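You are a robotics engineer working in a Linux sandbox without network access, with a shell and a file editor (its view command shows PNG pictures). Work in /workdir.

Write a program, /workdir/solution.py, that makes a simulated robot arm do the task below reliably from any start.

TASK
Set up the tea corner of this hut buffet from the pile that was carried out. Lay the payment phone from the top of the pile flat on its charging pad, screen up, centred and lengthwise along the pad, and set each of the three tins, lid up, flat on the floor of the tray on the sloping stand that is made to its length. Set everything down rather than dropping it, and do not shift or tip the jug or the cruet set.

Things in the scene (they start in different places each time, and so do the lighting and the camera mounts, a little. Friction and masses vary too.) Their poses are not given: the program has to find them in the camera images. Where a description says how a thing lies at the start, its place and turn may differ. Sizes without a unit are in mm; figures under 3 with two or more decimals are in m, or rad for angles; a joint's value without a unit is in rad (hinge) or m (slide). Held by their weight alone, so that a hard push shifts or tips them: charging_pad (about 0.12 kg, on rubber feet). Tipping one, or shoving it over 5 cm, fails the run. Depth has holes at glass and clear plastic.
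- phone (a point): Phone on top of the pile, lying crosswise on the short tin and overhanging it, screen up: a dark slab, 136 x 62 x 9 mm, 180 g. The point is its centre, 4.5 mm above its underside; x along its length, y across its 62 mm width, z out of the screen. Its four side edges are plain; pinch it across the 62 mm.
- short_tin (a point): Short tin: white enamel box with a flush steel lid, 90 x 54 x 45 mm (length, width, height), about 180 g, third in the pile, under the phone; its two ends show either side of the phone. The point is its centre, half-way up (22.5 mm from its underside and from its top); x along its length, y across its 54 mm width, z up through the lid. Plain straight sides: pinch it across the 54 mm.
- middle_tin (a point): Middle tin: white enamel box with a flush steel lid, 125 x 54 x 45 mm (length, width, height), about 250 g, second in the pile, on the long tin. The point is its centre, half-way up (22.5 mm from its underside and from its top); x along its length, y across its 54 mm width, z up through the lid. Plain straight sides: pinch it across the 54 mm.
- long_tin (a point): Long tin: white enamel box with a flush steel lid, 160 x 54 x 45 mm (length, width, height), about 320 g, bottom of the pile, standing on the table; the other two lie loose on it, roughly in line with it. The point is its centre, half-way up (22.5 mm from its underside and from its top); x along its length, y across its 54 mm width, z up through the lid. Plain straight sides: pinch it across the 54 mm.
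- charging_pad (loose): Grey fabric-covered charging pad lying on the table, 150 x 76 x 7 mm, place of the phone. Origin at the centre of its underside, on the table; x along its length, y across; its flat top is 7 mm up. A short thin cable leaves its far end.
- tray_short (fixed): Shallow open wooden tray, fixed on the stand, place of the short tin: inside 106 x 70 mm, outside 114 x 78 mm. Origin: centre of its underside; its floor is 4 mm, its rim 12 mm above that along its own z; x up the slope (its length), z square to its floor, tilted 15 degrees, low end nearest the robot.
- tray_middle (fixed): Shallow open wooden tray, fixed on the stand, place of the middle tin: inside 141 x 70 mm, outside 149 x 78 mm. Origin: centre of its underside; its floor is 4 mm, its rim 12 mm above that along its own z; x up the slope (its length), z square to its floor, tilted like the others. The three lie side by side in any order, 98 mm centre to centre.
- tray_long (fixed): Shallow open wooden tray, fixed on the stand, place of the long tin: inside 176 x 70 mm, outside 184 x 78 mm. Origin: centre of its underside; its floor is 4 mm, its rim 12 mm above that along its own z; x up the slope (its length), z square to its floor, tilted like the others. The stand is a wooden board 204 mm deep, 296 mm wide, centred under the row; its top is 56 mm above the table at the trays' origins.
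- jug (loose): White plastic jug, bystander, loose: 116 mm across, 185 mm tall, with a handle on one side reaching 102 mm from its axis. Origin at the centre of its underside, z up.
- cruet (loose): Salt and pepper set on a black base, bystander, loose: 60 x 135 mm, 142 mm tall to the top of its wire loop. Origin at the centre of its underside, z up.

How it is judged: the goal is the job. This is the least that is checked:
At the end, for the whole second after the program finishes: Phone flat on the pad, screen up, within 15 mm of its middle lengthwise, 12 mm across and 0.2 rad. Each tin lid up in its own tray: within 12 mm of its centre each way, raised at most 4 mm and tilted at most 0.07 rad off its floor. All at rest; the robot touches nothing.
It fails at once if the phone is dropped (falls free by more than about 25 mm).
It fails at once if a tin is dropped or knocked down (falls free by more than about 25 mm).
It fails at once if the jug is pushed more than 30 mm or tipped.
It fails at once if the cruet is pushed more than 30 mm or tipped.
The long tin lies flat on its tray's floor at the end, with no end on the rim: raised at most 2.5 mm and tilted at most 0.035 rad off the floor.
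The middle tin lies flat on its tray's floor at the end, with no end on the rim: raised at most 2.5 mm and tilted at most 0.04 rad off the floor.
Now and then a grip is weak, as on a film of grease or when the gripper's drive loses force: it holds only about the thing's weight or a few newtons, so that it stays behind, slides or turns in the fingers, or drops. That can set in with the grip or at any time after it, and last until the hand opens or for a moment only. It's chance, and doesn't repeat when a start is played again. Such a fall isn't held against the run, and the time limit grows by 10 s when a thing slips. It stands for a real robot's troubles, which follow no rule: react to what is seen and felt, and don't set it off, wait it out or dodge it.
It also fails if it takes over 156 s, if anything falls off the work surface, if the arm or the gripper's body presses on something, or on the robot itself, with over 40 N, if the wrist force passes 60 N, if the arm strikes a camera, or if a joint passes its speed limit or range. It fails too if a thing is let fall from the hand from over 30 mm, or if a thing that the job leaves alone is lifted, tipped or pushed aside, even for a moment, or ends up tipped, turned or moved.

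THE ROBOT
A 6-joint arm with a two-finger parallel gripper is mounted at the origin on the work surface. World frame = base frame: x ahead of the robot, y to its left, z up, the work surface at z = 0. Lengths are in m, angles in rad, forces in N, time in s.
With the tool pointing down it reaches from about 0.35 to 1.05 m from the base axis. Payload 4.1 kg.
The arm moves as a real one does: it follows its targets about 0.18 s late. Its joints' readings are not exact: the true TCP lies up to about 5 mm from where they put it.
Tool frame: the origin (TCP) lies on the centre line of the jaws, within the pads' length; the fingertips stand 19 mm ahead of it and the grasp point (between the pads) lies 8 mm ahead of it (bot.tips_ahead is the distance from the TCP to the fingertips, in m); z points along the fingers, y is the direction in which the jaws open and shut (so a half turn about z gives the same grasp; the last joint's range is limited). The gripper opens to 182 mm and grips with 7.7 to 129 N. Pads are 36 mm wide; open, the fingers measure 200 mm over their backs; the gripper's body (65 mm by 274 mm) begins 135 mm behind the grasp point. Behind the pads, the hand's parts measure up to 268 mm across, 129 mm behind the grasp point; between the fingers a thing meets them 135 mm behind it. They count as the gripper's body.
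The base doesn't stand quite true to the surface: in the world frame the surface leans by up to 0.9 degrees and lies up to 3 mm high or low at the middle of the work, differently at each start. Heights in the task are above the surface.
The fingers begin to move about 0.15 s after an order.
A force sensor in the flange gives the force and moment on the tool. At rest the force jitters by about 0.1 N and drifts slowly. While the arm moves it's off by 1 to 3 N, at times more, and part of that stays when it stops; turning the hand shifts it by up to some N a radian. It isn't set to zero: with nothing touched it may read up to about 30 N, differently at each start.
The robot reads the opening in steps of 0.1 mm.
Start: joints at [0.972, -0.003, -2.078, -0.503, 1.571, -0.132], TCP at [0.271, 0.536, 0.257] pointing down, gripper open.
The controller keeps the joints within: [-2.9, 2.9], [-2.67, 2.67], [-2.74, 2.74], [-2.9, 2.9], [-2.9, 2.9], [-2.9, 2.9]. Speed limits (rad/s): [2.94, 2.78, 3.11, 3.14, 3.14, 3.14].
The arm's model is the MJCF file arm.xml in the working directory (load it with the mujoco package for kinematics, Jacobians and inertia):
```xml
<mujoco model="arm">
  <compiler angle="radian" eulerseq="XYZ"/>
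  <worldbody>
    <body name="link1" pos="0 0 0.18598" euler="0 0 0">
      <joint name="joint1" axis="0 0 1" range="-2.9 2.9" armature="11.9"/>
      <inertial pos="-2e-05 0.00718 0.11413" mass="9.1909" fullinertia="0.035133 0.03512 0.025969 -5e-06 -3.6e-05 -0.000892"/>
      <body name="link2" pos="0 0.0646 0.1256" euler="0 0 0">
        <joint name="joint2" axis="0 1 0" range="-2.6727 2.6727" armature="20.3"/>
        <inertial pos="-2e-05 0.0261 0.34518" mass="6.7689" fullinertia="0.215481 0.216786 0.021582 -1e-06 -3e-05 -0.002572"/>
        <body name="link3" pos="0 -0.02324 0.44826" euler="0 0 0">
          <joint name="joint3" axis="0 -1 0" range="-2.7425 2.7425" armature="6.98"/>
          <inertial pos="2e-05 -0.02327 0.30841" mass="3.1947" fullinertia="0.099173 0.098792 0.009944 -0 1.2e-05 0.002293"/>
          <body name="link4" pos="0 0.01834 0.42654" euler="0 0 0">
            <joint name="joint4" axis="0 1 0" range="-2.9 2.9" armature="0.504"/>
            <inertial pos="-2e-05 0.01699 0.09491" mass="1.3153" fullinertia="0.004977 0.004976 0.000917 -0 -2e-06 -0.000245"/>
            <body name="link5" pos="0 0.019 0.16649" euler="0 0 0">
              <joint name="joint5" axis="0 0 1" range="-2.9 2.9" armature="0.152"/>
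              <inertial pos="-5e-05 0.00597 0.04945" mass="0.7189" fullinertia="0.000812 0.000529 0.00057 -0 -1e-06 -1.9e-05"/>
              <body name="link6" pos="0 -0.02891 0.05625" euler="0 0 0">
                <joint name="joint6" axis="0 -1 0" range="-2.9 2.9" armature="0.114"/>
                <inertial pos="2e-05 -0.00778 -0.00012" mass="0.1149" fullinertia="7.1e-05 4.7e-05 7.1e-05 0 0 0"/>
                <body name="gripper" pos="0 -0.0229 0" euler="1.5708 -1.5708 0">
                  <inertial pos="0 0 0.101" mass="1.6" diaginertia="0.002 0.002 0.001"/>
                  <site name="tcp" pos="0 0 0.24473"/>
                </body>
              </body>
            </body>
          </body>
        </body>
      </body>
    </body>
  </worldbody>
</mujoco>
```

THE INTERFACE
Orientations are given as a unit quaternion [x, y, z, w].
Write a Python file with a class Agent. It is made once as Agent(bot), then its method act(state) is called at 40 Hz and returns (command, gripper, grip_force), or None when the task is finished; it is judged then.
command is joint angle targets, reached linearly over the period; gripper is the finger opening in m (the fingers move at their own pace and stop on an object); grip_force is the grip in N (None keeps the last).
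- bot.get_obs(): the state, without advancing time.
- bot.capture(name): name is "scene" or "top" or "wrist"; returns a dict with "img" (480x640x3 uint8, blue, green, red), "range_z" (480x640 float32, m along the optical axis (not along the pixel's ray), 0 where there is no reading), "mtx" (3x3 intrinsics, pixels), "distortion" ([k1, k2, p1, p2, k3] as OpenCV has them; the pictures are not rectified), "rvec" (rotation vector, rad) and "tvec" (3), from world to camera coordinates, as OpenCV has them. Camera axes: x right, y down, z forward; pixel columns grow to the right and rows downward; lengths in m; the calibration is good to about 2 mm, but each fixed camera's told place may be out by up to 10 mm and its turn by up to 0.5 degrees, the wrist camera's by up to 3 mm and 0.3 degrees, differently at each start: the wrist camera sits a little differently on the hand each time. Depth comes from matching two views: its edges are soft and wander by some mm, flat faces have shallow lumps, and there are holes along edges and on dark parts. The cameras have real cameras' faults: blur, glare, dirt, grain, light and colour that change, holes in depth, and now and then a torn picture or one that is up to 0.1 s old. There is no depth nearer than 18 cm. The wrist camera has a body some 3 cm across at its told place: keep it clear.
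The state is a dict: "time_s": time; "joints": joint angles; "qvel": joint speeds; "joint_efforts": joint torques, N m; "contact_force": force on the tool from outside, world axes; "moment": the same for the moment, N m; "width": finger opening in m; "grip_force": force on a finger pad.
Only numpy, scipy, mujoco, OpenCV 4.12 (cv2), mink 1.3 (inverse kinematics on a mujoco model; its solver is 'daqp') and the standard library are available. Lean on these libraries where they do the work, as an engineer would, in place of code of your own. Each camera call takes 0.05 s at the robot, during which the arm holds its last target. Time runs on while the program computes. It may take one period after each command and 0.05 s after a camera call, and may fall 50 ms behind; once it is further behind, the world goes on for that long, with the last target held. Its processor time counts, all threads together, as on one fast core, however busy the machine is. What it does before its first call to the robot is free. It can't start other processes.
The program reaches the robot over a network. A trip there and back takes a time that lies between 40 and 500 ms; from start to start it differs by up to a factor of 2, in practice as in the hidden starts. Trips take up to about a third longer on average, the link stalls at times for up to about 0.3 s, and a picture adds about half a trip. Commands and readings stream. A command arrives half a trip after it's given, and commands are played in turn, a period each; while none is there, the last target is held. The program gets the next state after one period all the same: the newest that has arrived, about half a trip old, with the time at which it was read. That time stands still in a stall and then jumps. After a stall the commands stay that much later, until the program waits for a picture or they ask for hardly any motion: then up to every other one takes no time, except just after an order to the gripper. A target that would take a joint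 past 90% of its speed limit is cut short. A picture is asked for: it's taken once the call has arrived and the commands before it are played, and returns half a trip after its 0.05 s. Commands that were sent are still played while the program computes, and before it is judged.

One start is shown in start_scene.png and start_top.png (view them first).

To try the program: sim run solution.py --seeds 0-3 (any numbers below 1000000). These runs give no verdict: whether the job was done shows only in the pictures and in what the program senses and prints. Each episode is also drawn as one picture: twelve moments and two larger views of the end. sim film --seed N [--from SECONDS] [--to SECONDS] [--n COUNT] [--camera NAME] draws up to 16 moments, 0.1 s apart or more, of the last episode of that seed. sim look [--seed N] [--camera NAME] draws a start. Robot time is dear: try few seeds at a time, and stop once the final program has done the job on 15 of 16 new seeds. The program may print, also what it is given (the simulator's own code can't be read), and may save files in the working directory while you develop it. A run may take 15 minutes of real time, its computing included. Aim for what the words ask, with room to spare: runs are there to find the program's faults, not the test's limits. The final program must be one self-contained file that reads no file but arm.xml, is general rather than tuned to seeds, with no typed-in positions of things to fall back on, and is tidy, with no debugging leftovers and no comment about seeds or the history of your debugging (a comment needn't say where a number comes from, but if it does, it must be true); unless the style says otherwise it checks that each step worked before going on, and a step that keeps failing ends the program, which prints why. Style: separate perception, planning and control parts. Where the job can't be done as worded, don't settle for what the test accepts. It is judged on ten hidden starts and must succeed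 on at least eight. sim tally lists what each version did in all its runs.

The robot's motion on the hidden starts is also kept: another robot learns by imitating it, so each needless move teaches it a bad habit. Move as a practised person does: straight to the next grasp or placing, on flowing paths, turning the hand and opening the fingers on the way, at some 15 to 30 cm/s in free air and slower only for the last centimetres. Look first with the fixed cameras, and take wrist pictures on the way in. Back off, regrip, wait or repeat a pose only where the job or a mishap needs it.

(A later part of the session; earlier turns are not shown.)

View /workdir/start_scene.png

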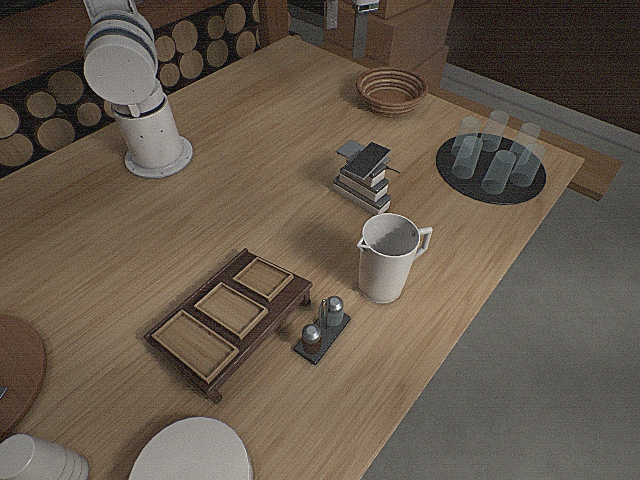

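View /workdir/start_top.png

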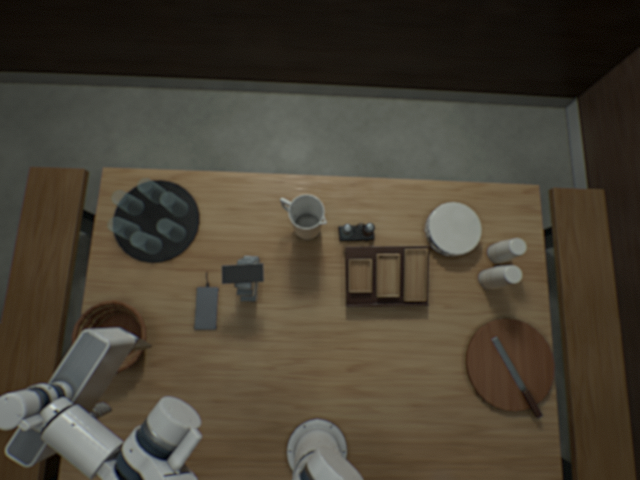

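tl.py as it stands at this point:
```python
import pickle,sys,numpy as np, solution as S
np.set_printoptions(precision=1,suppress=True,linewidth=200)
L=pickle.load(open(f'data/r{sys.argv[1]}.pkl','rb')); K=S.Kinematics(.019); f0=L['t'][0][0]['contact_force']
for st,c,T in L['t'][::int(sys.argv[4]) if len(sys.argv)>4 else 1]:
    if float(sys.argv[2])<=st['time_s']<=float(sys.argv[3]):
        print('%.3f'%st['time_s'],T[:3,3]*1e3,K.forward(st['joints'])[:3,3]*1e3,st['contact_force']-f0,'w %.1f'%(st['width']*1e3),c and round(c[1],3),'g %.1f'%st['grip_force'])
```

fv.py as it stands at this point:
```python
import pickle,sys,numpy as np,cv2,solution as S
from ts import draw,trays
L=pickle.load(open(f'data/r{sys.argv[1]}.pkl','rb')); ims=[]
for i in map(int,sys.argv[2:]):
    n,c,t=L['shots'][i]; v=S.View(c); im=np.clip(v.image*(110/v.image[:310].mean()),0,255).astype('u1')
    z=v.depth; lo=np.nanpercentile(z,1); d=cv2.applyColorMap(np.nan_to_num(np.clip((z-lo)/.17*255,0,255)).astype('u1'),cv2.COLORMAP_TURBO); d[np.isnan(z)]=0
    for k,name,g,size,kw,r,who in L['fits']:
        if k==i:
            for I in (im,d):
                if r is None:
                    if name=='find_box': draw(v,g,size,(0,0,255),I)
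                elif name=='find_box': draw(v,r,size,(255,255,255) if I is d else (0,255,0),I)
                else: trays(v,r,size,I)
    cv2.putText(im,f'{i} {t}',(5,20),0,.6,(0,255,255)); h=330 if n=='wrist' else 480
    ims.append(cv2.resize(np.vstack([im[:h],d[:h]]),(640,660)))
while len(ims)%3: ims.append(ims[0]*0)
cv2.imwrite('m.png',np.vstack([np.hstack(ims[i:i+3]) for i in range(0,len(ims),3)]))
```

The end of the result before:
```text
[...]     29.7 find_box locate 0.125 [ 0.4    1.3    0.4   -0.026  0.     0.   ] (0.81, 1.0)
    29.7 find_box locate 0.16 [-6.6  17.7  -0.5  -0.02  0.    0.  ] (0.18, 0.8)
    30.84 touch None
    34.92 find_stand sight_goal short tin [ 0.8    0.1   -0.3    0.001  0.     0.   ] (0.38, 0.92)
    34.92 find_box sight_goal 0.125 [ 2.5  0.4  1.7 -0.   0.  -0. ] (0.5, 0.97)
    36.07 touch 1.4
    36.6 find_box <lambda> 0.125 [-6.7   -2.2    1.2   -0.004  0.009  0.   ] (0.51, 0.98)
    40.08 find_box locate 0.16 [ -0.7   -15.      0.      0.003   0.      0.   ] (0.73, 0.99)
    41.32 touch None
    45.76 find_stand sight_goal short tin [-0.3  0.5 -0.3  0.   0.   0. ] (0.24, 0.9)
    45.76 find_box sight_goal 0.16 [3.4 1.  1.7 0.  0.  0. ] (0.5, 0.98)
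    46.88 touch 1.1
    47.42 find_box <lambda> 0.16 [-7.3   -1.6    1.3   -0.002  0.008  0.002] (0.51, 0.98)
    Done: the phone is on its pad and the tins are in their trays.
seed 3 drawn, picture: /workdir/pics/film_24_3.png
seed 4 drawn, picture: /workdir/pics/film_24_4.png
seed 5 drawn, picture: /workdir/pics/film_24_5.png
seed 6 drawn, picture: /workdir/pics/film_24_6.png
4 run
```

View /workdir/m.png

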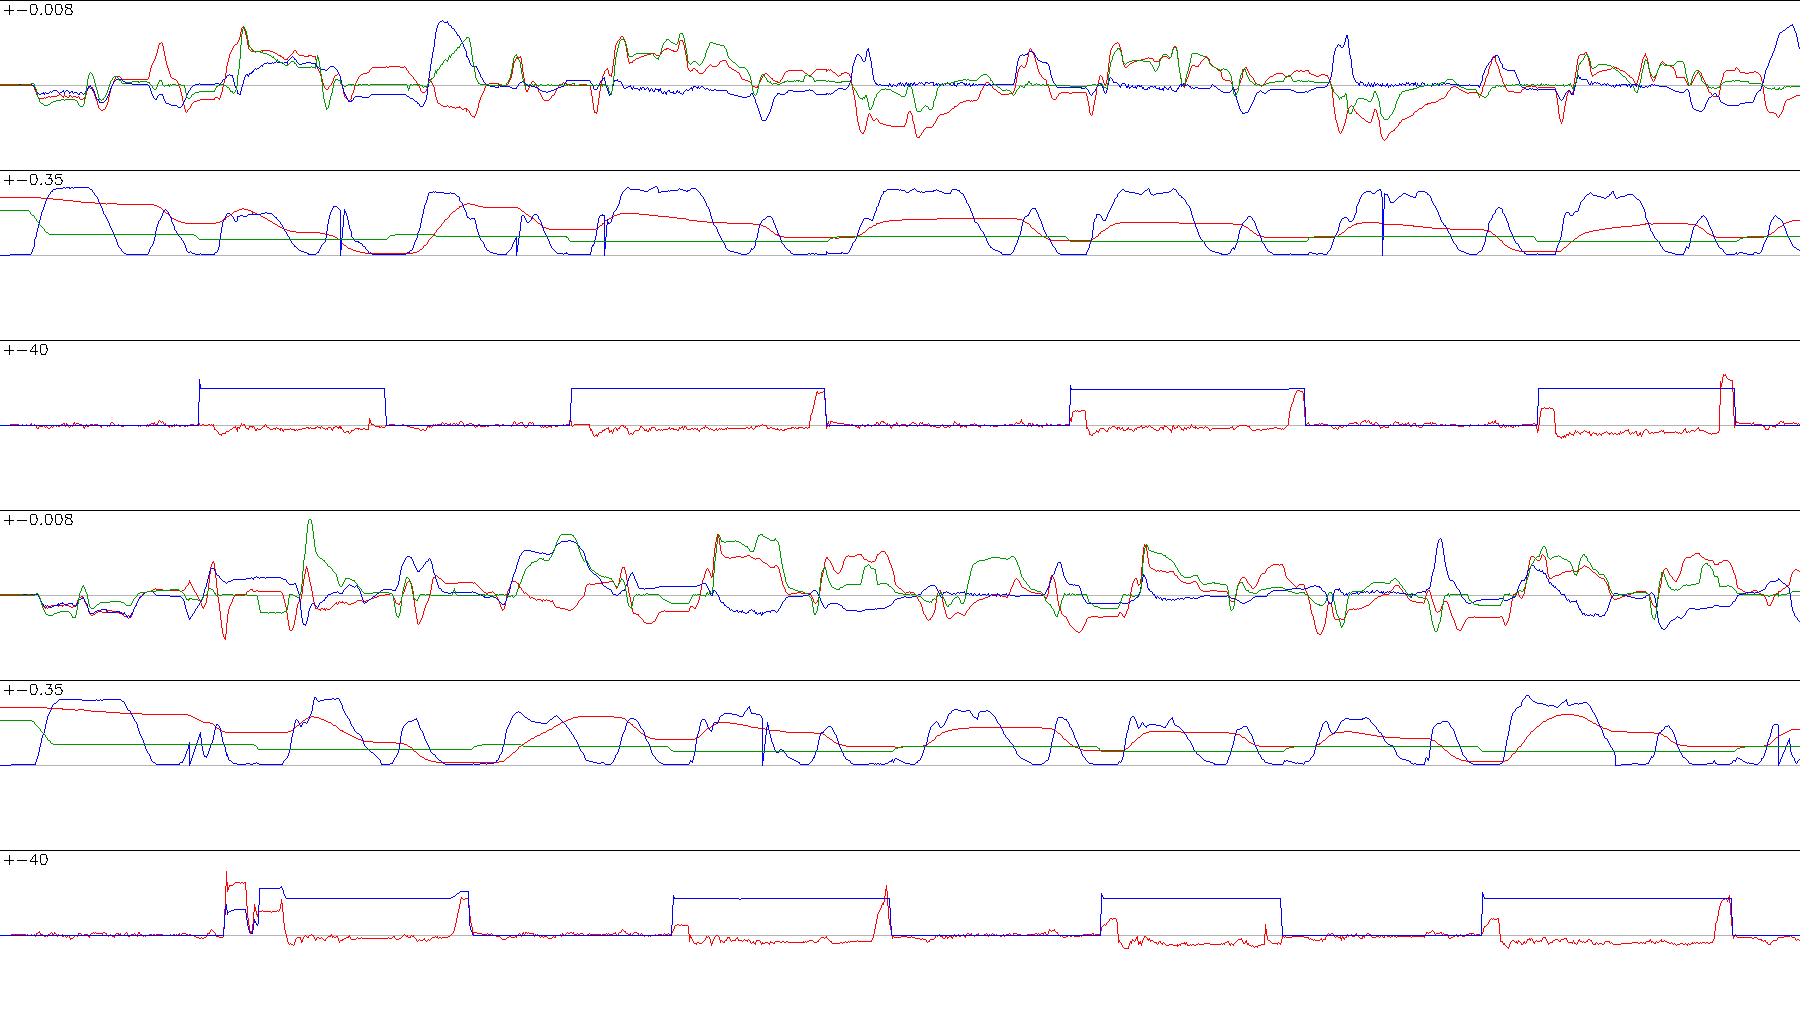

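```bash
cd /workdir; python tl.py 6 7.7 9.1 2; echo; python tl.py 4 4.3 6 2; python fv.py 6 2 3 4 5 6 7; cp m.png m2.png; python fv.py 4 2 3 4 5 8 11
```

View /workdir/m2.png

View /workdir/m.png

```text
7.700 [505.1 231.8  17.5] [506.2 232.8  29.7] [ 4.  -4.4 -1.6] w 60.3 0.0 g 16.8
7.742 [505.1 231.8  17.3] [506.6 232.9  26.7] [ 4.5 -4.7 -1.7] w 60.3 0.0 g 16.9
7.792 [505.1 231.8  17.2] [506.5 232.8  23.6] [ 4.  -5.1 -1.7] w 60.3 0.0 g 16.9
7.842 [505.1 231.8  17.2] [506.1 232.7  21.3] [ 3.5 -4.7 -1.9] w 60.3 0.0 g 16.8
7.892 [505.1 231.8  17.2] [505.8 232.6  19.8] [ 3.  -4.5 -1.4] w 60.3 0.0 g 16.9
7.942 [505.1 231.8  17.2] [505.8 232.6  19. ] [ 3.7 -5.  -1.3] w 60.3 0.0 g 16.9
7.992 [505.1 231.8  17.2] [505.8 232.6  18.6] [ 3.6 -4.6 -1.5] w 60.3 0.0 g 16.9
8.050 [505.1 231.8  17.2] [505.8 232.6  18.5] [ 3.6 -4.8 -1.1] w 60.3 0.0 g 16.9
8.100 [505.1 231.8  17.2] [505.8 232.6  18.4] [ 3.5 -5.  -1.1] w 60.3 0.0 g 16.9
8.142 [505.1 231.8  17. ] [505.8 232.6  18.4] [ 3.3 -5.1 -1.1] w 60.3 0.0 g 16.9
8.192 [505.1 231.8  16.7] [505.7 232.6  18.3] [ 3.5 -4.9 -0.6] w 60.3 0.0 g 16.9
8.242 [505.1 231.8  16.5] [505.6 232.6  18.2] [ 3.8 -4.9  0.4] w 60.3 0.0 g 17.5
8.283 [505.1 231.8  17.1] [505.6 232.6  18.2] [ 2.8 -5.3  2.2] w 60.3 0.0 g 18.2
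8.342 [505.1 231.8  18.7] [505.7 232.6  18.1] [ 1.8 -5.7  5. ] w 60.3 0.0 g 19.6
8.400 [505.1 231.8  18.7] [505.8 232.7  18. ] [ 1.4 -5.8  9.1] w 60.3 0.084 g 21.2
8.450 [505.1 231.8  18.7] [505.9 232.7  18. ] [ 0.7 -6.  12.4] w 60.4 0.084 g 22.5
8.492 [505.1 231.8  18.7] [505.9 232.7  18. ] [ 0.8 -6.1 12. ] w 60.4 0.084 g 22.3
8.542 [505.1 231.8  18.7] [505.9 232.7  18. ] [ 0.8 -6.2 11.9] w 60.4 0.084 g 22.3
8.600 [505.1 231.8  18.7] [505.9 232.7  18. ] [ 0.6 -5.9 12. ] w 60.4 0.084 g 22.3
8.650 [505.1 231.8  18.7] [505.9 232.6  18. ] [ 4.2 -7.2  7.6] w 64.3 0.084 g 4.1
8.700 [505.1 231.8  18.7] [505.9 232.6  18. ] [ 4.1 -7.4  7.6] w 73.9 0.084 g 4.0
8.917 [505.1 231.8  18.9] [505.9 232.6  18. ] [ 4.  -6.3  4.9] w 83.8 0.084 g 3.0
8.975 [505.1 231.8  19.8] [505.9 232.6  18. ] [ 3.9 -6.4  4.8] w 84.0 0.084 g 3.0
9.025 [505.1 231.8  22. ] [505.7 232.6  17.9] [ 6.1 -4.5  6.6] w 84.0 0.084 g 4.1
9.075 [505.1 231.8  25.9] [505.7 232.6  18. ] [ 5.8 -5.9  5.3] w 84.0 0.084 g 3.3

4.317 [671.3 177.9 135.8] [669.4 177.7 175.7] [-1.1  2.9 -0.5] w 84.0 0.084 g 0.0
4.367 [671.3 177.9 134.6] [671.  178.8 174.5] [-1.2  3.4  0.7] w 84.0 0.084 g 0.0
4.417 [671.2 177.9 134. ] [673.1 179.8 172. ] [-0.7  3.7  2. ] w 84.0 0.084 g 0.0
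4.467 [671.2 177.9 133.7] [674.4 180.3 167.2] [-0.2  4.1  1.6] w 84.0 0.084 g 0.0
4.517 [671.2 177.9 133.7] [673.7 180.2 160.1] [-0.2  4.   0.9] w 84.0 0.084 g 0.0
4.567 [671.2 177.9 133.7] [671.6 179.9 152. ] [-0.6  4.8 -0.7] w 84.0 0.084 g 0.0
4.617 [671.2 177.9 133.7] [669.4 179.6 144.7] [-0.6  3.8 -1.3] w 84.0 0.084 g 0.0
4.667 [671.2 177.9 133.7] [667.8 179.3 139.1] [-0.5  3.8 -1.3] w 84.0 0.084 g 0.0
4.717 [671.2 177.9 133.7] [667.1 179.2 135.3] [-5.5  4.3 16.2] w 84.0 0.084 g 12.5
4.767 [671.3 177.9 134.9] [669.1 179.1 135.1] [-3.3  3.9 20.4] w 84.0 0.084 g 9.5
4.817 [671.3 178.  136. ] [670.1 179.3 135.1] [-4.5  3.3 23.2] w 84.0 0.084 g 11.2
4.867 [671.3 178.  137. ] [670.7 179.4 135. ] [-4.4  4.1 23.5] w 84.0 0.084 g 11.5
4.917 [671.3 178.  137. ] [671.1 179.4 135. ] [-4.6  4.  24.2] w 84.0 0.0 g 11.9
4.967 [671.3 178.  137. ] [671.3 179.4 135. ] [-5.3  3.8 24.6] w 84.0 0.0 g 12.1
5.017 [671.3 178.  137. ] [671.3 179.4 135. ] [-5.1  3.7 24.8] w 84.0 0.0 g 12.2
5.067 [671.3 178.  137. ] [671.3 179.4 135. ] [-5.4  3.9 24.5] w 84.0 0.0 g 12.2
5.117 [671.3 178.  137. ] [671.3 179.4 135. ] [-5.   3.6 24.5] w 84.0 0.0 g 12.2
5.167 [671.3 178.  137. ] [671.4 179.5 135. ] [-4.1  3.9 18. ] w 84.0 0.0 g 9.1
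5.217 [671.3 178.  137. ] [671.7 179.5 135.2] [-1.4  3.3  2.9] w 84.0 0.0 g 1.4
5.267 [671.3 178.  137. ] [671.8 179.5 135.3] [-1.2  3.2  1.3] w 84.0 0.0 g 0.7
5.317 [671.3 178.  137. ] [671.6 179.4 135.2] [0.5 0.1 7.5] w 83.1 0.0 g 3.6
5.367 [671.3 178.  137. ] [671.7 179.7 135.4] [-2.2  9.2 10. ] w 75.6 0.0 g 4.9
5.417 [671.3 178.  137. ] [671.6 179.6 135.4] [-1.7  6.8 10.8] w 64.8 0.0 g 5.8
5.467 [671.3 178.  137. ] [671.6 179.6 135.4] [-1.   4.6 11. ] w 62.0 0.0 g 22.0
5.517 [671.3 178.  137.3] [671.6 179.6 135.4] [-0.7  4.8 11. ] w 62.0 0.0 g 21.9
5.567 [671.3 178.  138.2] [671.6 179.6 135.4] [-0.9  4.7 11.2] w 62.0 0.0 g 22.0
5.617 [671.3 178.  140.3] [671.6 179.6 135.4] [-1.   4.8 11.1] w 62.0 0.0 g 22.0
5.667 [671.4 178.  144.3] [671.6 179.6 135.4] [-1.   4.6 11.2] w 62.0 0.0 g 22.0
5.717 [671.5 178.  150.3] [671.6 179.6 135.4] [-0.8  4.6 11.2] w 62.0 0.0 g 22.0
5.767 [671.4 178.2 157.9] [671.6 179.6 135.4] [-0.9  4.8 11.2] w 62.0 0.0 g 22.0
5.817 [670.2 179.  166.1] [671.6 179.6 135.4] [-1.   4.5 11.4] w 62.0 0.0 g 22.0
5.867 [667.6 180.5 173.9] [671.6 179.6 135.4] [ 0.7  4.7 12.7] w 62.0 0.0 g 22.2
5.917 [663.3 182.8 180.5] [671.4 179.5 135.4] [ 2.5  4.4 13.6] w 62.0 0.0 g 21.9
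5.967 [657.6 186.  185.6] [670.7 179.4 135.4] [1.4 3.2 2.9] w 62.0 0.0 g 18.5
```

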